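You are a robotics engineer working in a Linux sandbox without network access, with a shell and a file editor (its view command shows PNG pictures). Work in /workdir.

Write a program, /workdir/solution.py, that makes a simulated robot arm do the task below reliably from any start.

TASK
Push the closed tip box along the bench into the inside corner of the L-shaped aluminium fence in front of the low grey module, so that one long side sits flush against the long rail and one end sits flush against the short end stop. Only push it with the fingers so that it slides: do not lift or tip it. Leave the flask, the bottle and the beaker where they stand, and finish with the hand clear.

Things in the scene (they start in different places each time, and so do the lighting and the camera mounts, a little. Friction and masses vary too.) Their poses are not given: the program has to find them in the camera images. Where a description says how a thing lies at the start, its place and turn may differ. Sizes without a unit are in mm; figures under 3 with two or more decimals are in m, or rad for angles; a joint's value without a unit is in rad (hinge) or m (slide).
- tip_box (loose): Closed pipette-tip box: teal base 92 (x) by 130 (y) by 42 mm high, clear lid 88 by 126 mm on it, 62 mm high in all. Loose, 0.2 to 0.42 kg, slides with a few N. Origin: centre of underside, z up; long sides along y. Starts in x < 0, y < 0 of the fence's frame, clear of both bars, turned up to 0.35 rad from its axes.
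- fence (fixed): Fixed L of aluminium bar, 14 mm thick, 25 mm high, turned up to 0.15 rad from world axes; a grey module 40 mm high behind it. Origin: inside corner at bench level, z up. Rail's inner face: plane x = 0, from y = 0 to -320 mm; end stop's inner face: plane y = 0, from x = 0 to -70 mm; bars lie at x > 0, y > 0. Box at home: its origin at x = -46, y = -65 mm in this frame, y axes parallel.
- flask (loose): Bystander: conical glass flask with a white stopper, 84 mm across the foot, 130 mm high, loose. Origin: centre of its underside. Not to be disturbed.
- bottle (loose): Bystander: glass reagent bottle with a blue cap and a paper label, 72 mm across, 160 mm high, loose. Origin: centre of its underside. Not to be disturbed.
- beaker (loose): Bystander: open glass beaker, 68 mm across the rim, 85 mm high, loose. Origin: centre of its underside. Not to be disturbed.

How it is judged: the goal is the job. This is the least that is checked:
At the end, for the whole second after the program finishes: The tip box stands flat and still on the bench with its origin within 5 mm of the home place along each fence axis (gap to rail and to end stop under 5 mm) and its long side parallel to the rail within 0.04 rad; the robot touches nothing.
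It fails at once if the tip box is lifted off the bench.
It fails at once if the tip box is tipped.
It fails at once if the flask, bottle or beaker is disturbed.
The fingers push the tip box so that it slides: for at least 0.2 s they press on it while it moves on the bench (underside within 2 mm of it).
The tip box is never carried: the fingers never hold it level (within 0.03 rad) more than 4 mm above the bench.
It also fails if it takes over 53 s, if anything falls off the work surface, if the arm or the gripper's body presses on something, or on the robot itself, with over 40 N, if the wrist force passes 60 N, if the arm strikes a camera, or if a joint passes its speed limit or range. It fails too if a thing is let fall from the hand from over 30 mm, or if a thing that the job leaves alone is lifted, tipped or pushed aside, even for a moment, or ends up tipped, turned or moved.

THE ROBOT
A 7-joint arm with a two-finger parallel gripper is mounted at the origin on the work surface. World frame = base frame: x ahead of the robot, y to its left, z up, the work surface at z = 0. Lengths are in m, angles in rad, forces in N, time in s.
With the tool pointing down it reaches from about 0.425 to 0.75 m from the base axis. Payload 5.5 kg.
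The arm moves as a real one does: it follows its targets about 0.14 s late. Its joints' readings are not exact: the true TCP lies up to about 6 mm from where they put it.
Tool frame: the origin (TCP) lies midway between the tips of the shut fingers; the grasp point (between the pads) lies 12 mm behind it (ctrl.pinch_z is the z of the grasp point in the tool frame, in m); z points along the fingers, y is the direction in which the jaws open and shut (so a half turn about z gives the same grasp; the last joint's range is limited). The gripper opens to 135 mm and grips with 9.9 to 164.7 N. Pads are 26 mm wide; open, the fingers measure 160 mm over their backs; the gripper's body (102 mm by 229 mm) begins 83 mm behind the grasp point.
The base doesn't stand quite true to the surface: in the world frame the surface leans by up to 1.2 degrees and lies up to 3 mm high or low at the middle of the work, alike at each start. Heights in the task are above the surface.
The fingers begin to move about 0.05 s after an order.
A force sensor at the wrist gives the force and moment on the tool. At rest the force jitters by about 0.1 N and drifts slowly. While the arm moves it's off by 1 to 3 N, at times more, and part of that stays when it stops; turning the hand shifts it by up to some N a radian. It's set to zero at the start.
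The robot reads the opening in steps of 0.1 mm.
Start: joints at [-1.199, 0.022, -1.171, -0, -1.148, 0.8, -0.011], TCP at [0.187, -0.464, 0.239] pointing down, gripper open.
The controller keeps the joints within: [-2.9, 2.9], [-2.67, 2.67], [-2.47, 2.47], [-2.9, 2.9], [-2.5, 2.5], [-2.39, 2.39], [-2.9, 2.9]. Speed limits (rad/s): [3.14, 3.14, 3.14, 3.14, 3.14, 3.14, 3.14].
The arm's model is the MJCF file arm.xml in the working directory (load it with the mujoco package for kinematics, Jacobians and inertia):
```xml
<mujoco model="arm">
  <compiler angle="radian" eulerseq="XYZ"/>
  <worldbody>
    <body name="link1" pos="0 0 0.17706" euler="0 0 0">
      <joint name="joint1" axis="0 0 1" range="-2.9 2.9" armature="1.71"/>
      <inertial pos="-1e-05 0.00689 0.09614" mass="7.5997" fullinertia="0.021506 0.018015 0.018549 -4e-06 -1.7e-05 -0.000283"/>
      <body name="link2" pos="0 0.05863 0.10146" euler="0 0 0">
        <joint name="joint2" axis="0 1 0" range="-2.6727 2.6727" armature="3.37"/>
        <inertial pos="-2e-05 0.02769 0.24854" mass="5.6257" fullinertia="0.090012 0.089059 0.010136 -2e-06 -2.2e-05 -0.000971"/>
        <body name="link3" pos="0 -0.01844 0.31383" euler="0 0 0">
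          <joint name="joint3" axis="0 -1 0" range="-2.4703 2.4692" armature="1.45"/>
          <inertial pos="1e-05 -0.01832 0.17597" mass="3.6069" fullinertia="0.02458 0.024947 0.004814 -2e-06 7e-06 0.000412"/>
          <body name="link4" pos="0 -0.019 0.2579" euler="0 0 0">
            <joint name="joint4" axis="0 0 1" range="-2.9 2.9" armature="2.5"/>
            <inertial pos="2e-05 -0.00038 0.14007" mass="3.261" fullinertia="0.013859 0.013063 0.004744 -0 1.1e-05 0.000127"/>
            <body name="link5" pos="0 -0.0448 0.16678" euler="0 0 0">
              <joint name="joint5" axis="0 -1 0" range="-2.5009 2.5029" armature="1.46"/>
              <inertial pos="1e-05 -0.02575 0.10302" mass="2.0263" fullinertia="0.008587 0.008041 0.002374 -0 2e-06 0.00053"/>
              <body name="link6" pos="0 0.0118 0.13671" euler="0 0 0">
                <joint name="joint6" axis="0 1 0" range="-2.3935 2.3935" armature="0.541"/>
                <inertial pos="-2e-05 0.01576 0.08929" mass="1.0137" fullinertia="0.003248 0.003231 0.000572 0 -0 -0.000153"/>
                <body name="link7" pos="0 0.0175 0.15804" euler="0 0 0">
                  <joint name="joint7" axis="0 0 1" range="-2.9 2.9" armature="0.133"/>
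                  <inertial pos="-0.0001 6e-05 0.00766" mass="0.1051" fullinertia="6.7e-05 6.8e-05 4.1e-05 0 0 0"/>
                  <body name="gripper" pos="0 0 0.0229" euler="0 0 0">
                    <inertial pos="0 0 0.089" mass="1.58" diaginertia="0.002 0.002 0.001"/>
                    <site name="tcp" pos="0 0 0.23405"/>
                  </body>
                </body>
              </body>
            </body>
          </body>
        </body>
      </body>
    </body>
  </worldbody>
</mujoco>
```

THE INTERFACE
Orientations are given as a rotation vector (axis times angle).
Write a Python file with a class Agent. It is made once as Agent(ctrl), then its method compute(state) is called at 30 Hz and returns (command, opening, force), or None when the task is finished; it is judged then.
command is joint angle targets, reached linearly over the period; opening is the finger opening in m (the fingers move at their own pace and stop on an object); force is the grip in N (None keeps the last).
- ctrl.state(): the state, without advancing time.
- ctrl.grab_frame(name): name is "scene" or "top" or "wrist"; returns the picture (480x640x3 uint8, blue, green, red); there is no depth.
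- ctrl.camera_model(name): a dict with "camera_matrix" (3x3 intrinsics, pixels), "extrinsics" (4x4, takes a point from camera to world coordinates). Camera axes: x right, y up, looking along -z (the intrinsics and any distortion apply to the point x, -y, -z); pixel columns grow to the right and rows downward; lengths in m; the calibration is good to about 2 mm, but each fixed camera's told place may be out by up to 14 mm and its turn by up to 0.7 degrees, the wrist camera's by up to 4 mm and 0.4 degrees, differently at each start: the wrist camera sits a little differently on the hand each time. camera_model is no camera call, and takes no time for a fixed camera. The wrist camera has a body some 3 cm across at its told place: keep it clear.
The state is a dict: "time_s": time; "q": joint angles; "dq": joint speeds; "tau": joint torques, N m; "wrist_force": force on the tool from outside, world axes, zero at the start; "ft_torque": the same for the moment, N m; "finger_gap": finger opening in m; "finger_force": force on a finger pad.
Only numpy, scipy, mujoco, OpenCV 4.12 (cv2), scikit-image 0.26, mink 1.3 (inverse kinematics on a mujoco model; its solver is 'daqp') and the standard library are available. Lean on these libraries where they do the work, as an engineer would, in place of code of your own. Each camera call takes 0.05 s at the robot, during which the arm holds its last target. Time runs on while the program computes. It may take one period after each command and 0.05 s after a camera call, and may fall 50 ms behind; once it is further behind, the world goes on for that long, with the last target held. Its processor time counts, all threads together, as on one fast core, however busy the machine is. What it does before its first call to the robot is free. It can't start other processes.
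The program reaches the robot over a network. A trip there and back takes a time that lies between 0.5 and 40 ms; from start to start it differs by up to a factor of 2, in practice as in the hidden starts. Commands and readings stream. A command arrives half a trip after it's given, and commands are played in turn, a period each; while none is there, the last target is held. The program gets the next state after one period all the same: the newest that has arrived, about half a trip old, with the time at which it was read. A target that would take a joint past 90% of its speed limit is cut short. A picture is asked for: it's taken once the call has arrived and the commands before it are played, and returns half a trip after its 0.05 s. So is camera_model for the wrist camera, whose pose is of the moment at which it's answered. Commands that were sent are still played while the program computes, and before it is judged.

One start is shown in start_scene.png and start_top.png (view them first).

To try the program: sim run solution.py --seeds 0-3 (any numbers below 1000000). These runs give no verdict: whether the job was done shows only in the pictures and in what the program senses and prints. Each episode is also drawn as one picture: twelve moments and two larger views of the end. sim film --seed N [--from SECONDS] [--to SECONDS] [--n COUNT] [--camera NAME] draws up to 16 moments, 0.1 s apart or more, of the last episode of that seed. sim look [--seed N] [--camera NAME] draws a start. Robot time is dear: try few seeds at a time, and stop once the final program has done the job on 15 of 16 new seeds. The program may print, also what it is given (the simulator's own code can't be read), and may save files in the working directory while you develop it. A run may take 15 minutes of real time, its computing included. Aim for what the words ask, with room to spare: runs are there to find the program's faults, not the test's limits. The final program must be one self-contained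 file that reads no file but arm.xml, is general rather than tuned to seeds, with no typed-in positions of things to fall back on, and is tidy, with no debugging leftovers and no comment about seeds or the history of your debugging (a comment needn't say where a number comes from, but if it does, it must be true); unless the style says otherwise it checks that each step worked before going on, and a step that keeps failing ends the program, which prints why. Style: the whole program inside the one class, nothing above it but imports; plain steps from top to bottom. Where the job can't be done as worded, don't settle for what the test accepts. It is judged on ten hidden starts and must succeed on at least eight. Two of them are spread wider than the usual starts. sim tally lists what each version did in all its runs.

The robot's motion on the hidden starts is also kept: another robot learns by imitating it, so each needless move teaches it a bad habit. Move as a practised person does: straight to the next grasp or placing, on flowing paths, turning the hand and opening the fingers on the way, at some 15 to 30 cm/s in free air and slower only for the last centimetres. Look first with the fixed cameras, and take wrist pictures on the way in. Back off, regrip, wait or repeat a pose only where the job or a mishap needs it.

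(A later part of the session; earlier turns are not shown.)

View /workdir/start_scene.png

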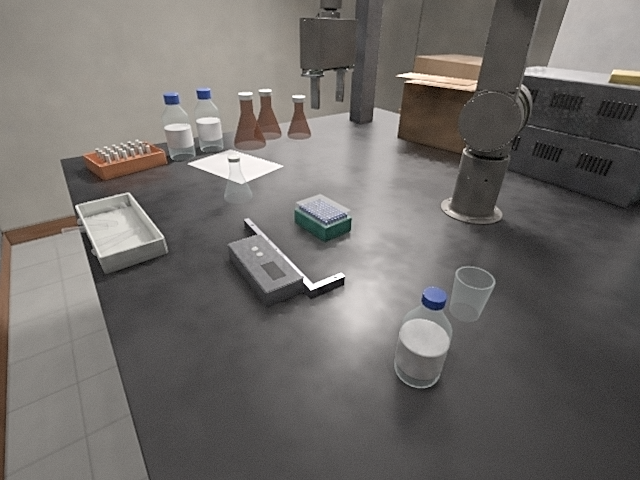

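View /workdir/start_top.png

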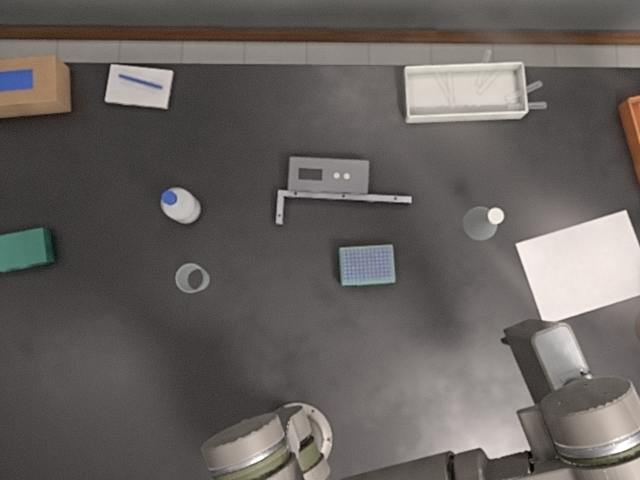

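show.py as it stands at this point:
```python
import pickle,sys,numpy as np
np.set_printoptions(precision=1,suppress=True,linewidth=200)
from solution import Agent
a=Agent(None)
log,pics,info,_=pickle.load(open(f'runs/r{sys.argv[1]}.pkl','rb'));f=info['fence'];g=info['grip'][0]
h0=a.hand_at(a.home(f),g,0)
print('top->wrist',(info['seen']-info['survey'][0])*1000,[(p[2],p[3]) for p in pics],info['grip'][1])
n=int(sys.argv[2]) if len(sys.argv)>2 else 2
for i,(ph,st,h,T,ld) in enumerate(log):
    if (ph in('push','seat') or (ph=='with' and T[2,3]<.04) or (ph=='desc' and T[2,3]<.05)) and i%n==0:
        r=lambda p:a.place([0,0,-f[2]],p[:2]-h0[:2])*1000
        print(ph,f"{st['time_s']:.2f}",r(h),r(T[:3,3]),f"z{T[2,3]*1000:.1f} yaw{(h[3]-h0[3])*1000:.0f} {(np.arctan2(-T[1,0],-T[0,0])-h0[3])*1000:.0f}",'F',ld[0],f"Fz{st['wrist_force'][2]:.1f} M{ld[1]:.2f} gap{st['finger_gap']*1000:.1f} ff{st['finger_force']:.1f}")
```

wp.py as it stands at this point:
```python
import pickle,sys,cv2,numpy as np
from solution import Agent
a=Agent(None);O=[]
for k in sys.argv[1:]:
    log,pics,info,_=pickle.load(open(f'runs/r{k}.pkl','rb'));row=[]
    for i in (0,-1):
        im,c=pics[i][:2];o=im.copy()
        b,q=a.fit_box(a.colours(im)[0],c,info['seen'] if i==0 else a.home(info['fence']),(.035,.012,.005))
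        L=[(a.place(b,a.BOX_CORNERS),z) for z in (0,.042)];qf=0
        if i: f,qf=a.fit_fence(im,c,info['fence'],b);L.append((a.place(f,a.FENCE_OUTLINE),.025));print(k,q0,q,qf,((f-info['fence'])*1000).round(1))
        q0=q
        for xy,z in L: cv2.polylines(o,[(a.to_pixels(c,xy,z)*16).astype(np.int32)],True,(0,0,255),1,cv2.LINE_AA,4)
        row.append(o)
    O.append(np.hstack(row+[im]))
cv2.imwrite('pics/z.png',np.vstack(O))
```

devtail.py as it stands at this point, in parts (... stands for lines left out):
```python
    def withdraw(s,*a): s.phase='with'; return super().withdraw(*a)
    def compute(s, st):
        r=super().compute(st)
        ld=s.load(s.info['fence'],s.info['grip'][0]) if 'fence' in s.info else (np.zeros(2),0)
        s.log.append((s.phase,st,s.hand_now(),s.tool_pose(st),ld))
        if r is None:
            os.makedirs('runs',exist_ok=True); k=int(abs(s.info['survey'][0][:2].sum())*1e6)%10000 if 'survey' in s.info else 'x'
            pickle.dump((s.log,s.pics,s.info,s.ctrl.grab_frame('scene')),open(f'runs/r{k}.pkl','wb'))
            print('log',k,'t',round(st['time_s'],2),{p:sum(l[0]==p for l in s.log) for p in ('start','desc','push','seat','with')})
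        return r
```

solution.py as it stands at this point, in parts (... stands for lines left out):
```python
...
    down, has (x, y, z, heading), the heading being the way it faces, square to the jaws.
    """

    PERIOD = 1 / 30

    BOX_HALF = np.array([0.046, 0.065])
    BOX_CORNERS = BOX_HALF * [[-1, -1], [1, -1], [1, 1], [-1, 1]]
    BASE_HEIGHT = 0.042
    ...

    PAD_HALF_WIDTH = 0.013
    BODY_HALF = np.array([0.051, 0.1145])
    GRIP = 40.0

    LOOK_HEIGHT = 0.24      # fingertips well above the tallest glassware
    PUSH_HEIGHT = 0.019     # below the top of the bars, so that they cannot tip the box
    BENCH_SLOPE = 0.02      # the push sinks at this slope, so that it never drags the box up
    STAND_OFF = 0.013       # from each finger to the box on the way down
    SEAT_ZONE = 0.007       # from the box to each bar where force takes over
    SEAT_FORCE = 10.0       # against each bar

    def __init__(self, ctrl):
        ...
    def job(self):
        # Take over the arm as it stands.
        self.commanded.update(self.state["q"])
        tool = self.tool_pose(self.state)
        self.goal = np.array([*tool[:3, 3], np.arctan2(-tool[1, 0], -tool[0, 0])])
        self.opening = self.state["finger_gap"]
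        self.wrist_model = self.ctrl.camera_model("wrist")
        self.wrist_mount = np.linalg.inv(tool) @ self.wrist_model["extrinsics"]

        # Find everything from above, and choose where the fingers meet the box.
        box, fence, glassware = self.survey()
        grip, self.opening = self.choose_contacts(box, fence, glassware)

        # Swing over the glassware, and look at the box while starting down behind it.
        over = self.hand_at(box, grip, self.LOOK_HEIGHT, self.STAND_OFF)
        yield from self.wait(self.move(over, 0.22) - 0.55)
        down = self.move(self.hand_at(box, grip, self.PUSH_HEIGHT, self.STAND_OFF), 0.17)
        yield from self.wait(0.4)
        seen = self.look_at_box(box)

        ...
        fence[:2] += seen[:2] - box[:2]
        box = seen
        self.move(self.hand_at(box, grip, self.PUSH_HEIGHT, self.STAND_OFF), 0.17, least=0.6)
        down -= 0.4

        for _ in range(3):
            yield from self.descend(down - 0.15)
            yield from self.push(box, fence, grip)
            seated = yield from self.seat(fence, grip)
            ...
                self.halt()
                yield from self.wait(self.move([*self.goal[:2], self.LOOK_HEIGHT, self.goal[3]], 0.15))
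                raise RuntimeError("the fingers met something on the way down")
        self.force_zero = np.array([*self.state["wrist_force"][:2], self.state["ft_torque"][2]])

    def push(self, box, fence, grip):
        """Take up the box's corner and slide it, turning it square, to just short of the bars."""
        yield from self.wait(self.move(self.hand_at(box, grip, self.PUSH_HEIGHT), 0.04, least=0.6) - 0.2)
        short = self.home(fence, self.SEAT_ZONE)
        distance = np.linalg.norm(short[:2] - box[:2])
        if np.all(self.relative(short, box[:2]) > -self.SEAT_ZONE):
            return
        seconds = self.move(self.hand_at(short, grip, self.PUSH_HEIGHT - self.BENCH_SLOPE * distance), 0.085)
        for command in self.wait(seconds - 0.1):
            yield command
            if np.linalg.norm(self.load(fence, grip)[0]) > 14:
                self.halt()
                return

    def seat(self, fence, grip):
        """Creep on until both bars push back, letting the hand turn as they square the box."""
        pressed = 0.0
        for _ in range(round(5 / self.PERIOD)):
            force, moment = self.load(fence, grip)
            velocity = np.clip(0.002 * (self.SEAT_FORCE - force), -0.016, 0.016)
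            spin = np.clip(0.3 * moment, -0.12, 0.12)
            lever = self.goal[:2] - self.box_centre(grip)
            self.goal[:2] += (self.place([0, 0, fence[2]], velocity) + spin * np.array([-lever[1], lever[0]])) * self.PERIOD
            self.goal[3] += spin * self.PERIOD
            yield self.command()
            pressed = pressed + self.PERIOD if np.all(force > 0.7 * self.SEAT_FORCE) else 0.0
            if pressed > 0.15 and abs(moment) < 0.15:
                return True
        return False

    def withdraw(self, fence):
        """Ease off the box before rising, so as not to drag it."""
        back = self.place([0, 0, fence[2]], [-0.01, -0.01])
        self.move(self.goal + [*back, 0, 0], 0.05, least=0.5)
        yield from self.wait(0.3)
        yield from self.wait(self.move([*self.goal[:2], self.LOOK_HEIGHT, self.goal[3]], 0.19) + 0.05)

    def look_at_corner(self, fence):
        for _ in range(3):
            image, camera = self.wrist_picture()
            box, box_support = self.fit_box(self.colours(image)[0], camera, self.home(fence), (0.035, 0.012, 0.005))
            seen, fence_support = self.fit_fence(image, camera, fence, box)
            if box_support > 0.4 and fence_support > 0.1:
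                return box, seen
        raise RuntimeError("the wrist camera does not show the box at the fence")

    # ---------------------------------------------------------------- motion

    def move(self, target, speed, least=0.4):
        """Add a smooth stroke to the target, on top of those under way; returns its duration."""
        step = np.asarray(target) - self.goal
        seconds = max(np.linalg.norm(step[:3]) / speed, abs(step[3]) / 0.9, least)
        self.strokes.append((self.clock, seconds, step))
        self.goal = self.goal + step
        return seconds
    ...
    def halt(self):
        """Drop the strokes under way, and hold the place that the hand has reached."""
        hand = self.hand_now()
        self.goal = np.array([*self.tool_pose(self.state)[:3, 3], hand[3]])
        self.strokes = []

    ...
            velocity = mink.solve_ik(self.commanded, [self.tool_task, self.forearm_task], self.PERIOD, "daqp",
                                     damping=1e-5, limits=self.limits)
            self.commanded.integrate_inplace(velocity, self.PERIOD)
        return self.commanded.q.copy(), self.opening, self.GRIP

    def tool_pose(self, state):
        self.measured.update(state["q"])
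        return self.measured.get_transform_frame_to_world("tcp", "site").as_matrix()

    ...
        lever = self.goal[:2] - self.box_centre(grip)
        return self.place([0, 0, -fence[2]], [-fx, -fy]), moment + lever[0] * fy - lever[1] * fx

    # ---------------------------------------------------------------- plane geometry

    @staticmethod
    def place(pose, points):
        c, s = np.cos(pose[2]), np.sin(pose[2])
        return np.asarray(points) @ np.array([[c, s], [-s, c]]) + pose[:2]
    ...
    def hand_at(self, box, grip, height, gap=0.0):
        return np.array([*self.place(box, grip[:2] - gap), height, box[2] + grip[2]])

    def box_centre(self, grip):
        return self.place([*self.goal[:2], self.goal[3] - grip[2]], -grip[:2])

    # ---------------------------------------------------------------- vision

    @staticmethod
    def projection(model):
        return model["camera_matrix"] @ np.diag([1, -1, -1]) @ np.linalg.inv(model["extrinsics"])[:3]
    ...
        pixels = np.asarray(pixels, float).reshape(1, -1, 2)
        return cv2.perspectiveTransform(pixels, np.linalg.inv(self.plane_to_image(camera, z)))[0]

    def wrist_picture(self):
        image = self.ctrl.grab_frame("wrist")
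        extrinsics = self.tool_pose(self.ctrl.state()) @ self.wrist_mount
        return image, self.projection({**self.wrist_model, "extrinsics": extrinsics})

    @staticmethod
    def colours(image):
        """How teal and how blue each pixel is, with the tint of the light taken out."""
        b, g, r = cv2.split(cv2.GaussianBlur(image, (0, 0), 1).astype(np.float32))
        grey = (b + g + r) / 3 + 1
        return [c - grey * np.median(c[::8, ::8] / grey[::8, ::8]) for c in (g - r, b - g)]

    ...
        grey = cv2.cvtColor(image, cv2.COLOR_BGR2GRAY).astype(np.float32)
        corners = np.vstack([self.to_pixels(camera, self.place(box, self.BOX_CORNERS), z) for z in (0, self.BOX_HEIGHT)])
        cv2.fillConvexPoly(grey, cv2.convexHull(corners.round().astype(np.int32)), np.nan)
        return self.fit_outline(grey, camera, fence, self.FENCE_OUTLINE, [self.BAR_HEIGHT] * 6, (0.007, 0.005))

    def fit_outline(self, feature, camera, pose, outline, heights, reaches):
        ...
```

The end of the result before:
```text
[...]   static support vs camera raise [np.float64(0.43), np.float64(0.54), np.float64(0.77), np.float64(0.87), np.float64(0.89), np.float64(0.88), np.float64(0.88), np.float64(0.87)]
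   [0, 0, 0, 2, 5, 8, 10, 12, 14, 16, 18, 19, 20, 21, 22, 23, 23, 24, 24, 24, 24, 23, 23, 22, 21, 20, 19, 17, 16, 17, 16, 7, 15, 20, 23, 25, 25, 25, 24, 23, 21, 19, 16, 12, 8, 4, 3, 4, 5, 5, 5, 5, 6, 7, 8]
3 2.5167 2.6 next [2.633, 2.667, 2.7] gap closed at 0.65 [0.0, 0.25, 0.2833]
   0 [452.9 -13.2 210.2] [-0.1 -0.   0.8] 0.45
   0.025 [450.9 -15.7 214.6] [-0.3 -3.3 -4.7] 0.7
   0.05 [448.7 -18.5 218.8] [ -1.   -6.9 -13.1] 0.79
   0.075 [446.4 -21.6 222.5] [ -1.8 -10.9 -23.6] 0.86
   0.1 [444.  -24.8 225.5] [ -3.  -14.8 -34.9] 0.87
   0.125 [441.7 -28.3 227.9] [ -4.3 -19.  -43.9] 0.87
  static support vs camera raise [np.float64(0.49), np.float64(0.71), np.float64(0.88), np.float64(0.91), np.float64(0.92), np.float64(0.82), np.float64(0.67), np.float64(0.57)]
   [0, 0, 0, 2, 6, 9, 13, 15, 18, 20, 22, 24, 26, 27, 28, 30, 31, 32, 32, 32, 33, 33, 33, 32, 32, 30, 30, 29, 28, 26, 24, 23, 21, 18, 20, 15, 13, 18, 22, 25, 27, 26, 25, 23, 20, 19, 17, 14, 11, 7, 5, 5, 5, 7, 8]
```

```bash
cd /workdir; python - <<'E'
s=open('solution.py').read()
def rep(a,b):
    global s
    assert s.count(a)==1,a
    s=s.replace(a,b)
def block(a,b,new):
    global s
    i=s.index(a);j=s.index(b,i);s=s[:i]+new+s[j:]
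rep("    PERIOD = 1 / 30\n","    PERIOD = 1 / 30\n    CAMERA_DELAY = 0.05\n")
rep("    GRIP = 40.0\n","    WIDE_OPEN = 0.135\n    GRIP_FORCE = 40.0\n")
rep("self.opening, self.GRIP\n","self.opening, self.GRIP_FORCE\n")
rep("SEAT_ZONE = 0.007","SEAT_ZONE = 0.009");rep("SEAT_FORCE = 10.0","SEAT_FORCE = 11.0")
rep('self.opening = self.state["finger_gap"]','self.opening = self.WIDE_OPEN')
rep('tool = self.tool_pose(self.state)\n','tool = self.tool_pose(self.state["q"])\n')
rep('self.tool_pose(self.state)[:3, 3]','self.tool_pose(self.state["q"])[:3, 3]')
rep('''def tool_pose(self, state):
        self.measured.update(state["q"])''','''def tool_pose(self, q):
        self.measured.update(q)''')
rep("grip, self.opening = self.choose","grip, opening = self.choose")
rep("0.22) - 0.55)","0.21) - 0.45)");rep("self.wait(0.4)","self.wait(0.45)")
rep("        down -= 0.4\n","        down -= 0.45\n")
rep('''            yield from self.descend(''','''            self.opening = opening
            yield from self.descend(''')
rep('''        self.force_zero = np.array([*self.state["wrist_force"][:2], self.state["ft_torque"][2]])
''','')
block("    def push(","    def look_at_corner",'''    def push(self, box, fence, grip):
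        """Take up the box's corner and slide it, turning it square, to just short of the bars."""
        readings = []
        seconds = self.move(self.hand_at(box, grip, self.PUSH_HEIGHT), 0.04, least=0.6)
        for command in self.wait(seconds - 0.2):
            yield command
            readings.append(self.wrench())

        # What the sensor reads in free sliding is the zero for feeling the bars.
        self.wrench_zero = np.median(readings, axis=0)
        short = self.home(fence, self.SEAT_ZONE)
        if np.all(self.relative(short, box[:2]) > -self.SEAT_ZONE):
            return
        height = self.PUSH_HEIGHT - self.BENCH_SLOPE * np.linalg.norm(short[:2] - box[:2])
        seconds = self.move(self.hand_at(short, grip, height), 0.085, least=0.8)
        for command in self.wait(seconds - 0.1):
            yield command
            readings.append(self.wrench())
            self.wrench_zero = np.median(readings, axis=0)
            if np.linalg.norm(self.load(fence, grip)[0]) > 10:
                self.halt()
                return

    def seat(self, fence, grip):
        """Creep on until both bars push back, letting the hand turn as they square the box."""
        pressed, moments = 0.0, [0.0]
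        for _ in range(round(5 / self.PERIOD)):
            force, moment = self.load(fence, grip)
            pressed = pressed + self.PERIOD if np.all(force > 0.65 * self.SEAT_FORCE) else 0.0
            # Once the bars have turned the box both ways, it lies flat against one of them.
            moments.append(moment)
            square = min(moments) < -0.15 and max(moments) > 0.15
            if pressed > 0.15 and (square or abs(moment) < 0.15):
                return True

            velocity = self.place([0, 0, fence[2]], np.clip(0.0012 * (self.SEAT_FORCE - force), -0.015, 0.015))
            spin = np.clip((0.05 if square else 0.2) * moment, -0.08, 0.08)
            lever = self.lever(grip)
            sink = self.BENCH_SLOPE * np.linalg.norm(velocity)
            self.goal += self.PERIOD * np.array([velocity[0] - spin * lever[1], velocity[1] + spin * lever[0], -sink, spin])
            yield self.command()
        return False

    def withdraw(self, fence):
        """Ease off the box before rising, so as not to drag it, and open the hand on the way up."""
        back = self.place([0, 0, fence[2]], [-0.012, -0.012])
        yield from self.wait(self.move(self.goal + [*back, 0, 0], 0.04) - 0.12)
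        seconds = self.move([*self.goal[:2], self.LOOK_HEIGHT, self.goal[3]], 0.19)
        yield from self.wait(seconds / 2)
        self.opening = self.WIDE_OPEN
        yield from self.wait(seconds / 2 + 0.1)

''')
block("    def load(","    # ---------------------------------------------------------------- plane",'''    def wrench(self):
        return np.array([*self.state["wrist_force"][:2], self.state["ft_torque"][2]])

    def load(self, fence, grip):
        """The hand's push along the fence's axes, and the moment on it about the box's centre."""
        fx, fy, moment = self.wrench() - self.wrench_zero
        lever = self.lever(grip)
        return self.place([0, 0, -fence[2]], [-fx, -fy]), moment + lever[0] * fy - lever[1] * fx

''')
block("    def box_centre(","    # ---------------------------------------------------------------- vision",'''    def lever(self, grip):
        """From the centre of the box being pushed to the hand, in world axes."""
        return self.place([0, 0, self.goal[3] - grip[2]], grip[:2])

''')
block("    def wrist_picture(","    @staticmethod\n    def colours",'''    def wrist_picture(self):
        """A wrist picture, and the projection at the moment of exposure, for the arm may be moving."""
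        before = self.ctrl.state()
        image = self.ctrl.grab_frame("wrist")
        after = self.ctrl.state()
        back = self.CAMERA_DELAY / max(after["time_s"] - before["time_s"], self.CAMERA_DELAY)
        tool = self.tool_pose(after["q"] + back * (before["q"] - after["q"]))
        return image, self.projection({**self.wrist_model, "extrinsics": tool @ self.wrist_mount})

''')
rep("* 6, (0.007, 0.005))","* 6, (0.012, 0.006))")
open('solution.py','w').write(s)
d=open('devtail.py').read()
d=d.replace("s.tool_pose(st)","s.tool_pose(st['q'])").replace("if 'fence' in s.info else","if hasattr(s,'wrench_zero') else")
d=d.replace("            print('log'","            F=np.array([l[1]['wrist_force'] for l in s.log if l[0] in('push','seat','with')]); h0=s.hand_at(s.home(s.info['fence']),s.info['grip'][0],0); T=[l[3] for l in s.log if l[0]=='seat'][-1]\n            print('seated at',(s.place([0,0,-s.info['fence'][2]],T[:2,3]-h0[:2])*1000).round(1),round(np.arctan2(-T[1,0],-T[0,0])-h0[3],3),'open',round(s.info['grip'][1],3),'minFz',F[:,2].min().round(1))\n            print('log'")
open('devtail.py','w').write(d)
E
rm runs/*; cat solution.py devtail.py > dev.py; sim run dev.py --seeds 1,2,7,10; for f in runs/*; do k=${f#runs/r}; k=${k%.pkl}; python show.py $k 3 | grep -v push; done;  python wp.py $(ls runs | tr -d 'r.pkl')
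```

View /workdir/pics/z.png

```text
seed 1: ran (9.9 s)
  peaks (forces smoothed over 0.04 s; joint_speed as a share of its limit): {'wrist_N': 17.95, 'joint_speed': 0.26}
  printed:
    Box is home: gap to rail -0.4 mm, to end stop 1.1 mm, turn -0.003 rad
    seated at [1.3 3. ] 0.019 open 0.08 minFz -2.3
    log 4476 t 8.45 {'start': 77, 'desc': 21, 'push': 60, 'seat': 43, 'with': 49}
seed 2: ran (9.9 s, 0.1 s of it while the program computed)
  peaks (forces smoothed over 0.04 s; joint_speed as a share of its limit): {'wrist_N': 23.53, 'joint_speed': 0.25}
  printed:
    Box is home: gap to rail -0.7 mm, to end stop 3.1 mm, turn 0.001 rad
    seated at [ 1.1 -1.7] 0.035 open 0.08 minFz -2.2
    log 6202 t 8.42 {'start': 78, 'desc': 21, 'push': 52, 'seat': 45, 'with': 49}
seed 7: ran (9.98 s, 0.07 s of it while the program computed)
  peaks (forces smoothed over 0.04 s; joint_speed as a share of its limit): {'wrist_N': 22.6, 'joint_speed': 0.23}
  printed:
    Box is home: gap to rail -0.1 mm, to end stop 2.3 mm, turn 0.004 rad
    seated at [ 4.9 -1.5] 0.037 open 0.08 minFz -2.9
    log 8614 t 8.52 {'start': 74, 'desc': 21, 'push': 50, 'seat': 55, 'with': 49}
seed 10: ran (19.22 s)
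  peaks (forces smoothed over 0.04 s; joint_speed as a share of its limit): {'wrist_N': 20.5, 'joint_speed': 0.27}
  printed:
    Box is not home yet: gap to rail -1.1 mm, to end stop 4.0 mm, turn -0.006 rad
    Box is not home yet: gap to rail 0.1 mm, to end stop 4.1 mm, turn -0.005 rad
    Box is not home yet: gap to rail -1.3 mm, to end stop 3.8 mm, turn -0.003 rad
    Stopped: the box would not seat in three pushes
    seated at [ 0.3 -2.4] 0.047 open 0.08 minFz -2.8
    log 8385 t 17.76 {'start': 65, 'desc': 101, 'push': 90, 'seat': 127, 'with': 141}
seed 1 drawn, picture: /workdir/pics/film_21_1.png
seed 2 drawn, picture: /workdir/pics/film_21_2.png
seed 7 drawn, picture: /workdir/pics/film_21_7.png
seed 10 drawn, picture: /workdir/pics/film_21_10.png
4 run
top->wrist [ 14.  -25.9  -4.1] [(2.65, 2.7167), (8.45, 8.5167)] 0.07963039620647382
seat 5.45 [-8.4 -8.4] [-14.5 -14.7] z16.2 yaw-0 -4 F [-0.4  0.1] Fz1.9 M0.00 gap79.7 ff1.0
seat 5.55 [-6.8 -6.8] [-11.  -11.1] z16.1 yaw0 -2 F [-0.6  0.5] Fz2.8 M0.03 gap79.7 ff1.0
seat 5.65 [-5.5 -5.5] [-8.5 -8.4] z16.1 yaw-0 -0 F [-0.2  0.1] Fz1.9 M0.01 gap79.7 ff1.0
seat 5.75 [-4.2 -4.1] [-6.8 -6.7] z16.0 yaw-0 -0 F [ 0.2 -0.6] Fz2.2 M-0.03 gap79.7 ff1.1
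seat 5.85 [-3.  -2.9] [-5.5 -5.4] z16.0 yaw-0 -0 F [1.4 1.1] Fz2.9 M0.08 gap79.7 ff1.6
seat 5.95 [-1.9 -1.7] [-4.9 -4.1] z15.8 yaw1 -0 F [2.8 0.7] Fz2.2 M0.05 gap79.7 ff1.3
seat 6.05 [-0.8 -0.5] [-3.4 -2.8] z15.7 yaw2 0 F [1.6 1.2] Fz2.7 M0.08 gap79.7 ff1.2
seat 6.15 [0.4 0.7] [-1.9 -1.5] z15.8 yaw4 1 F [1.3 0.3] Fz1.5 M0.06 gap79.7 ff1.0
seat 6.25 [1.6 1.9] [-0.7 -0.3] z15.8 yaw5 3 F [1.5 0.1] Fz2.2 M0.04 gap79.7 ff1.0
seat 6.35 [2.7 2.9] [-0.   0.7] z15.6 yaw7 4 F [3.4 3. ] Fz0.5 M0.15 gap79.7 ff1.7
seat 6.45 [3.7 3.6] [0.7 1.7] z15.4 yaw11 5 F [3.4 4.4] Fz0.5 M0.30 gap79.7 ff2.6
seat 6.55 [4.7 4.1] [0.8 2.4] z15.2 yaw18 7 F [6.  6.2] Fz2.5 M0.36 gap79.7 ff3.4
seat 6.65 [5.4 4.2] [0.8 2.8] z15.1 yaw26 8 F [7.9 8.1] Fz3.7 M0.43 gap79.7 ff4.3
seat 6.75 [6.  4.1] [1.1 2.9] z15.0 yaw34 15 F [9.3 9.9] Fz5.5 M0.47 gap79.7 ff5.0
with 6.85 [6.  3.9] [1.3 3. ] z15.0 yaw37 21 F [10.7  8.6] Fz5.9 M-0.03 gap79.7 ff5.4
with 6.95 [3.4 1.3] [1.4 3. ] z14.9 yaw37 26 F [11.5  8.8] Fz6.3 M-0.54 gap79.7 ff5.7
with 7.05 [-0.7 -2.8] [1.4 2.9] z14.9 yaw37 30 F [11.6 10.3] Fz4.7 M-0.77 gap79.7 ff5.8
with 7.15 [-4.4 -6.5] [0.9 2.4] z14.9 yaw37 36 F [-1.8  0.4] Fz0.7 M0.02 gap79.7 ff1.3
with 7.25 [-5.8 -7.9] [0.3 0.1] z15.3 yaw37 39 F [-1.2 -0.9] Fz-0.7 M0.03 gap79.7 ff0.0
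with 7.35 [-5.8 -7.9] [-2.5 -3.5] z18.0 yaw37 40 F [ 1.7 -0.3] Fz-0.7 M-0.07 gap79.7 ff0.0
with 7.45 [-5.8 -7.9] [-4.  -5.6] z24.6 yaw37 39 F [-1.4 -0.9] Fz-1.0 M0.02 gap79.7 ff0.0
with 7.55 [-5.8 -7.9] [-6.2 -6.8] z39.0 yaw37 38 F [0.9 0.4] Fz-1.2 M-0.01 gap79.7 ff0.0
top->wrist [-13.3  -7.   -3.2] [(2.8, 2.8833), (8.4167, 8.5)] 0.07963039620647382
seat 5.38 [-7.7 -7.7] [-15.6 -13.4] z16.8 yaw-0 -21 F [ 0.4 -0.7] Fz1.3 M-0.04 gap79.7 ff0.9
seat 5.48 [-6.5 -6.3] [-11.2 -10.3] z16.6 yaw-1 -8 F [ 0.7 -0.1] Fz1.9 M-0.03 gap79.7 ff1.0
seat 5.58 [-5.3 -5. ] [-8.3 -8. ] z16.5 yaw-1 -3 F [ 1.1 -0.4] Fz2.6 M-0.04 gap79.7 ff1.0
seat 5.68 [-4.  -3.7] [-6.7 -6.4] z16.5 yaw-1 -1 F [-0.3  0.7] Fz2.2 M0.03 gap79.7 ff1.0
seat 5.78 [-2.7 -2.5] [-5.4 -5. ] z16.5 yaw-1 1 F [0.3 0.7] Fz2.7 M0.00 gap79.7 ff1.0
seat 5.88 [-1.4 -1.3] [-4.1 -3.8] z16.4 yaw-0 2 F [0.  1.2] Fz2.5 M0.06 gap79.7 ff1.0
seat 5.98 [-0.1 -0. ] [-2.8 -2.5] z16.4 yaw-0 1 F [0.4 0.3] Fz2.5 M-0.01 gap79.7 ff1.0
seat 6.08 [1.1 1. ] [-1.8 -1.5] z16.3 yaw1 1 F [2.4 5.4] Fz4.7 M0.15 gap79.7 ff3.1
seat 6.18 [2.1 0.9] [-1.7 -1.2] z16.3 yaw6 -0 F [ 4.5 11.8] Fz8.4 M0.28 gap79.7 ff6.3
seat 6.28 [3.1 0.3] [-1.6 -1.2] z16.2 yaw13 -0 F [ 6.6 15.2] Fz10.5 M0.46 gap79.7 ff7.5
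seat 6.38 [ 3.7 -0.6] [-1.4 -1.1] z16.2 yaw21 2 F [ 7.9 16.7] Fz12.0 M0.47 gap79.7 ff8.5
seat 6.48 [ 4.5 -1.6] [-0.5 -1.2] z16.2 yaw29 10 F [ 7.4 15.7] Fz11.9 M0.42 gap79.7 ff8.8
seat 6.58 [ 5.4 -2.7] [ 0.3 -1.3] z16.2 yaw37 19 F [ 6.1 18.3] Fz10.9 M0.39 gap79.7 ff9.0
seat 6.68 [ 6.1 -3.8] [ 1.  -1.4] z16.2 yaw41 28 F [ 7.2 18.4] Fz11.4 M-0.08 gap79.7 ff9.8
seat 6.78 [ 6.2 -3.8] [ 1.1 -1.7] z16.1 yaw39 35 F [ 9.1 10.5] Fz10.0 M-0.59 gap79.7 ff6.4
with 6.88 [ 4.6 -5.5] [ 1.4 -1.9] z15.9 yaw39 40 F [10.2  6.7] Fz10.9 M-0.62 gap79.7 ff6.7
with 6.98 [ 0.8 -9.3] [ 1.5 -2.1] z15.9 yaw39 40 F [9. 3.] Fz7.7 M-0.55 gap79.7 ff5.8
with 7.08 [ -3.3 -13.4] [ 1.5 -2.7] z15.7 yaw39 43 F [ 2.2 -4.6] Fz3.3 M-0.15 gap79.8 ff2.3
with 7.18 [ -5.6 -15.7] [ 0.4 -6.1] z15.2 yaw39 43 F [-0.9 -0.8] Fz-0.1 M0.01 gap79.7 ff0.0
with 7.28 [ -5.8 -15.8] [ -1.4 -10.6] z16.2 yaw39 41 F [-0.7  0.1] Fz0.4 M0.03 gap79.7 ff0.0
with 7.38 [ -5.8 -15.8] [ -3.8 -14. ] z21.5 yaw39 40 F [-0.  -0.6] Fz0.1 M-0.02 gap79.7 ff0.0
with 7.48 [ -5.8 -15.8] [ -5.2 -15.5] z30.8 yaw39 39 F [-1.2  0. ] Fz-2.0 M0.04 gap79.7 ff0.0
top->wrist [  1.5 -10.8  -6.3] [(2.25, 2.3333), (8.3333, 8.4083), (13.2083, 13.2917), (17.7583, 17.8333)] 0.07963039620647382
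seat 5.27 [-11.2 -14.5] [-15.  -21.4] z15.8 yaw0 11 F [-0.1  0.1] Fz1.3 M0.00 gap79.7 ff0.7
seat 5.37 [ -9.7 -13.1] [-12.9 -17.5] z15.8 yaw0 5 F [-0.2 -0. ] Fz0.7 M-0.00 gap79.7 ff0.7
seat 5.47 [ -8.4 -11.8] [-11.1 -14.8] z15.7 yaw0 2 F [0.2 0.5] Fz1.4 M-0.00 gap79.7 ff0.8
seat 5.57 [ -7.1 -10.5] [ -9.6 -13.2] z15.7 yaw0 1 F [0.7 0.2] Fz1.6 M-0.01 gap79.7 ff0.8
seat 5.67 [-5.9 -9.2] [ -8.3 -11.8] z15.6 yaw-0 0 F [0.5 0.1] Fz1.8 M-0.01 gap79.7 ff0.8
seat 5.77 [-4.6 -7.9] [ -7.  -10.4] z15.6 yaw-0 -0 F [0.7 0.3] Fz1.4 M-0.01 gap79.7 ff0.8
seat 5.87 [-3.3 -6.6] [-5.7 -9.1] z15.6 yaw-0 -0 F [0.1 0.1] Fz1.1 M0.01 gap79.7 ff0.8
seat 5.97 [-2.1 -5.2] [-4.5 -7.8] z15.6 yaw-1 -0 F [ 0.8 -0.3] Fz1.9 M-0.07 gap79.7 ff0.8
seat 6.07 [-0.9 -3.9] [-3.3 -6.5] z15.5 yaw-1 -0 F [1.4 0.7] Fz1.9 M0.05 gap79.7 ff1.2
seat 6.17 [ 0.3 -2.8] [-2.6 -5.1] z15.3 yaw-0 -1 F [1.5 1.2] Fz1.0 M0.07 gap79.7 ff0.9
seat 6.27 [ 1.3 -1.7] [-1.7 -3.9] z15.3 yaw2 -0 F [3.8 2.2] Fz2.7 M0.13 gap79.7 ff2.0
seat 6.37 [ 2.  -0.8] [-1.6 -2.7] z15.2 yaw5 1 F [6.9 3. ] Fz5.3 M0.17 gap79.7 ff3.7
seat 6.47 [ 2.4 -0. ] [-1.5 -1.8] z15.1 yaw9 2 F [9.3 3.8] Fz8.1 M0.20 gap79.7 ff4.7
seat 6.57 [2.9 0.2] [-1.5 -1.2] z15.0 yaw16 4 F [10.4  7.9] Fz6.4 M0.40 gap79.7 ff5.3
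seat 6.67 [3.2 0.1] [-1.4 -0.8] z14.8 yaw24 5 F [11.3 11. ] Fz7.5 M0.42 gap79.7 ff6.4
with 6.77 [ 2.4 -0.8] [-1.3 -0.8] z14.8 yaw25 10 F [12.2 10.4] Fz7.7 M-0.12 gap79.7 ff6.5
with 6.87 [-0.9 -4.1] [-1.2 -0.8] z14.7 yaw25 15 F [12.3 10.6] Fz6.8 M-0.55 gap79.7 ff6.5
with 6.97 [-5.  -8.2] [-1.2 -0.8] z14.7 yaw25 19 F [12.7 12.3] Fz5.2 M-0.83 gap79.7 ff6.7
with 7.07 [ -8.2 -11.4] [-2.  -1.8] z14.7 yaw25 25 F [-0.7 -1.1] Fz-0.1 M-0.01 gap79.7 ff0.0
with 7.17 [ -8.8 -12. ] [-3.  -5.1] z14.9 yaw25 28 F [-1.2 -0.2] Fz-1.8 M0.04 gap79.7 ff0.0
with 7.27 [ -8.8 -12. ] [-5.5 -8.5] z18.9 yaw25 27 F [-0.9  0.6] Fz-0.6 M0.05 gap79.7 ff0.0
with 7.37 [ -8.8 -12. ] [ -7.3 -10.2] z26.4 yaw25 27 F [-0.1 -0.2] Fz-2.6 M-0.00 gap79.7 ff0.0
seat 10.14 [-1.9 -6.3] [-11.4 -15. ] z16.4 yaw0 -4 F [0.6 0.1] Fz-0.4 M-0.01 gap79.7 ff0.0
seat 10.24 [ 1.4 -3. ] [ -6.8 -11.5] z15.9 yaw-0 -3 F [0.6 0.8] Fz-0.0 M-0.01 gap79.7 ff0.0
seat 10.34 [ 3.1 -1.6] [-1.6 -7.7] z16.9 yaw3 -1 F [5.  6.8] Fz-1.1 M0.40 gap79.7 ff3.4
seat 10.44 [ 3.9 -1.4] [-1.6 -4.6] z16.7 yaw10 -1 F [9.  9.5] Fz1.2 M0.52 gap79.7 ff5.1
seat 10.54 [ 4.1 -1.8] [-1.5 -3.5] z16.4 yaw18 2 F [12.8 12.4] Fz3.4 M0.64 gap79.7 ff6.8
seat 10.64 [ 4.1 -2.3] [-1.3 -3.4] z16.4 yaw26 5 F [14.2 12.6] Fz4.8 M0.65 gap79.7 ff7.3
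seat 10.74 [ 4.1 -2.6] [-1.  -3.3] z16.4 yaw34 13 F [13.5  9.8] Fz5.3 M0.51 gap79.7 ff7.1
seat 10.84 [ 4.2 -2.4] [-0.7 -3.3] z16.4 yaw42 21 F [12.3  6.5] Fz3.6 M0.34 gap79.7 ff6.4
seat 10.94 [ 4.3 -1.7] [-0.4 -3.3] z16.4 yaw47 29 F [10.9  3.1] Fz2.9 M0.21 gap79.7 ff5.8
seat 11.04 [ 4.5 -1. ] [-0.1 -3.1] z16.4 yaw51 36 F [11.1  6. ] Fz2.4 M0.31 gap79.7 ff5.7
seat 11.14 [ 4.8 -1.1] [ 0.  -2.9] z16.4 yaw59 41 F [11.  10.9] Fz3.5 M0.56 gap79.7 ff6.0
seat 11.24 [ 5.1 -1.4] [ 0.3 -2.8] z16.4 yaw67 46 F [11.8 11.5] Fz3.7 M0.58 gap79.7 ff6.3
seat 11.34 [ 5.3 -1.5] [ 0.6 -2.7] z16.4 yaw75 54 F [12.5  8.9] Fz4.8 M0.43 gap79.7 ff6.6
seat 11.44 [ 5.2 -1.2] [ 0.9 -2.7] z16.4 yaw80 61 F [13.2  7.1] Fz4.7 M0.09 gap79.7 ff6.8
seat 11.54 [ 4.9 -0.7] [ 1.  -2.7] z16.4 yaw78 67 F [12.9  7.2] Fz4.9 M-0.33 gap79.7 ff7.0
seat 11.64 [ 4.7 -0.5] [ 1.  -2.7] z16.4 yaw76 69 F [12.6 10.3] Fz3.9 M-0.46 gap79.7 ff7.1
with 11.74 [ 3.  -2.2] [ 1.  -2.6] z16.4 yaw76 69 F [12.9 12.4] Fz3.9 M-0.47 gap79.7 ff7.6
with 11.84 [-0.8 -6. ] [ 1.  -2.6] z16.4 yaw76 69 F [12.9 12.4] Fz3.9 M-0.49 gap79.7 ff7.6
with 11.94 [ -4.8 -10. ] [ 0.9 -2.7] z16.3 yaw76 71 F [ 5.9 10.3] Fz4.0 M-0.39 gap79.7 ff6.1
with 12.04 [ -7.2 -12.4] [-0.5 -4.1] z16.5 yaw76 76 F [-1.4 -1.3] Fz-0.4 M-0.01 gap79.7 ff0.0
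with 12.14 [ -7.3 -12.5] [-2.  -7.5] z18.2 yaw76 78 F [-2.2 -0. ] Fz-0.8 M0.09 gap79.7 ff0.0
with 12.24 [ -7.3 -12.5] [ -4.2 -10.1] z23.9 yaw76 77 F [-0.9  0.4] Fz0.1 M0.03 gap79.7 ff0.0
with 12.34 [ -7.3 -12.5] [ -6.8 -11.2] z34.5 yaw76 77 F [-2.2 -0.9] Fz-2.0 M0.04 gap79.7 ff0.0
seat 15.03 [-2.3 -5.9] [-11.8 -14.5] z16.4 yaw-5 -10 F [ 0.2 -0. ] Fz-1.3 M-0.01 gap79.7 ff0.0
seat 15.12 [ 1.1 -2.7] [ -7.3 -11. ] z15.9 yaw-5 -9 F [-1.   0.8] Fz-0.7 M0.06 gap79.7 ff0.0
seat 15.22 [ 2.8 -1.3] [-1.8 -7.3] z16.9 yaw-2 -7 F [6.9 8.9] Fz-0.5 M0.39 gap79.7 ff3.5
seat 15.32 [ 3.3 -1. ] [-1.8 -4.1] z16.8 yaw4 -5 F [10.2  9.1] Fz0.8 M0.42 gap79.7 ff4.9
seat 15.43 [ 3.5 -1.4] [-1.7 -3. ] z16.6 yaw12 -3 F [12.6 12.8] Fz3.5 M0.63 gap79.7 ff6.4
seat 15.53 [ 3.5 -1.8] [-1.6 -2.9] z16.5 yaw20 -1 F [13.3 10. ] Fz3.8 M0.49 gap79.7 ff6.7
seat 15.62 [ 3.6 -1.7] [-1.3 -2.9] z16.5 yaw28 7 F [13.2  8. ] Fz4.1 M0.37 gap79.7 ff6.6
seat 15.72 [ 3.6 -1.3] [-0.9 -2.9] z16.5 yaw33 15 F [12.5  4.7] Fz3.4 M0.21 gap79.7 ff6.1
seat 15.82 [ 3.8 -0.8] [-0.7 -2.7] z16.6 yaw38 22 F [10.7  6.8] Fz2.3 M0.34 gap79.7 ff5.7
seat 15.93 [ 4.1 -0.8] [-0.5 -2.5] z16.6 yaw46 28 F [11.  10.4] Fz2.2 M0.49 gap79.7 ff5.6
seat 16.02 [ 4.4 -1.1] [-0.2 -2.4] z16.6 yaw54 34 F [11.4 10.6] Fz3.3 M0.49 gap79.7 ff5.9
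seat 16.12 [ 4.6 -1.1] [ 0.1 -2.4] z16.5 yaw62 41 F [12.2  8.5] Fz3.7 M0.39 gap79.7 ff6.2
with 16.23 [ 4.5 -1.2] [ 0.4 -2.3] z16.5 yaw67 49 F [12.9  7.4] Fz4.5 M0.15 gap79.7 ff6.6
with 16.32 [ 1.9 -3.8] [ 0.5 -2.3] z16.5 yaw67 55 F [11.7  7.4] Fz2.7 M-0.32 gap79.7 ff5.7
with 16.43 [-2.2 -7.9] [ 0.5 -2.4] z16.5 yaw67 59 F [10.8  8.7] Fz1.5 M-0.57 gap79.7 ff5.4
with 16.52 [ -5.9 -11.6] [ 0.3 -2.9] z16.5 yaw67 64 F [-0.3  1.5] Fz0.3 M0.00 gap79.7 ff0.8
with 16.62 [ -7.3 -13. ] [-1.  -5.6] z17.0 yaw67 68 F [ 0.2 -0.4] Fz-0.0 M-0.03 gap79.7 ff0.0
with 16.73 [ -7.3 -13. ] [-3.  -9.3] z19.9 yaw67 68 F [0.8 0.1] Fz-0.7 M-0.02 gap79.7 ff0.0
with 16.82 [ -7.3 -13. ] [ -4.8 -11.4] z26.4 yaw67 68 F [-0.1 -0.8] Fz-1.7 M-0.01 gap79.7 ff0.0
top->wrist [ -0.9  -1.4 -13.4] [(2.6417, 2.7167), (8.5167, 8.6)] 0.07963039620647382
seat 5.15 [-7.7 -7.6] [-13.9 -13.2] z16.7 yaw-0 13 F [-0.8  0.7] Fz0.7 M0.06 gap79.7 ff0.6
seat 5.25 [-6.2 -6.4] [-10.2  -9.9] z16.6 yaw1 4 F [-1.   0.3] Fz1.7 M0.04 gap79.7 ff0.6
seat 5.35 [-4.9 -5.2] [-7.8 -7.8] z16.6 yaw1 2 F [-0.3  0.8] Fz0.7 M0.04 gap79.7 ff0.6
seat 5.45 [-3.5 -3.9] [-6.2 -6.4] z16.5 yaw1 1 F [-0.3 -0.2] Fz1.2 M-0.01 gap79.7 ff0.6
seat 5.55 [-2.2 -2.5] [-4.8 -5.1] z16.5 yaw1 1 F [ 0.2 -0.1] Fz1.3 M-0.02 gap79.7 ff0.6
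seat 5.65 [-0.9 -1.2] [-3.4 -3.8] z16.5 yaw1 1 F [0.1 0.4] Fz0.9 M-0.00 gap79.7 ff0.6
seat 5.75 [0.4 0. ] [-2.1 -2.5] z16.4 yaw1 1 F [0.1 0.2] Fz1.5 M-0.01 gap79.7 ff0.6
seat 5.85 [1.7 1.3] [-0.8 -1.2] z16.4 yaw1 1 F [0.3 0.4] Fz2.0 M-0.01 gap79.7 ff0.6
seat 5.95 [2.9 1.6] [-0.3 -0.6] z16.3 yaw5 0 F [ 3.1 10.4] Fz5.0 M0.25 gap79.7 ff5.2
seat 6.05 [4. 1.] [-0.1 -0.5] z16.3 yaw12 -0 F [ 5.6 14.5] Fz8.0 M0.46 gap79.7 ff7.4
seat 6.15 [4.8 0.2] [ 0.2 -0.4] z16.3 yaw20 0 F [ 6.5 15.8] Fz8.6 M0.54 gap79.7 ff8.3
seat 6.25 [ 5.7 -0.7] [ 1.2 -0.5] z16.2 yaw28 8 F [ 6.3 14.5] Fz8.7 M0.47 gap79.7 ff8.2
seat 6.35 [ 6.6 -1.7] [ 2.3 -0.6] z16.3 yaw36 17 F [ 5.6 17.2] Fz8.6 M0.49 gap79.7 ff8.7
seat 6.45 [ 7.4 -2.6] [ 2.9 -0.7] z16.2 yaw41 25 F [ 6.9 17.4] Fz9.9 M-0.01 gap79.7 ff9.1
seat 6.55 [ 7.8 -3.4] [ 3.4 -0.9] z16.2 yaw39 32 F [ 6.8 16.8] Fz9.4 M-0.47 gap79.8 ff8.8
seat 6.65 [ 8.4 -3.8] [ 4.7 -1.3] z16.2 yaw37 36 F [ 4.5 13.2] Fz7.8 M-0.35 gap79.7 ff6.9
seat 6.75 [ 8.7 -3.6] [ 4.8 -1.5] z16.2 yaw34 37 F [7.1 8.8] Fz7.7 M-0.48 gap79.7 ff5.1
seat 6.85 [ 9.1 -3.1] [ 4.9 -1.5] z16.1 yaw32 37 F [7.4 8. ] Fz9.1 M-0.47 gap79.7 ff5.7
with 6.95 [ 8.4 -3.8] [ 5.  -1.5] z16.1 yaw31 37 F [9.5 7.9] Fz10.2 M-0.54 gap79.7 ff6.5
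with 7.05 [ 5.  -7.1] [ 5.  -1.5] z16.0 yaw31 37 F [9.5 7.3] Fz9.7 M-0.48 gap79.7 ff6.6
with 7.15 [  0.9 -11.2] [ 5.1 -1.7] z16.0 yaw31 36 F [ 7.9 -3.2] Fz5.3 M-0.45 gap79.7 ff4.8
with 7.25 [ -2.2 -14.4] [ 3.5 -4.3] z15.2 yaw31 34 F [-0.2 -0.5] Fz0.0 M-0.01 gap79.7 ff0.0
with 7.35 [ -2.9 -15. ] [ 2.5 -8.8] z15.6 yaw31 34 F [-2.2 -1.5] Fz-0.9 M0.03 gap79.7 ff0.0
with 7.45 [ -2.9 -15. ] [ -0.7 -12.6] z19.6 yaw31 33 F [0.3 0. ] Fz-1.2 M-0.02 gap79.7 ff0.0
with 7.55 [ -2.9 -15. ] [ -1.7 -14.4] z27.4 yaw31 32 F [-0.5  0.1] Fz-2.1 M0.01 gap79.7 ff0.0
4476 1.0 1.0 0.4623115577889447 [ 3.2  2.9 -3.8]
6202 1.0 0.9134615384615384 0.46733668341708545 [ 0.9  3.  -6.1]
8385 0.7884615384615384 0.9038461538461539 0.44221105527638194 [-1.4  0.1  5.9]
8614 1.0 0.9903846153846154 0.46733668341708545 [  5.3   0.1 -10.2]
```

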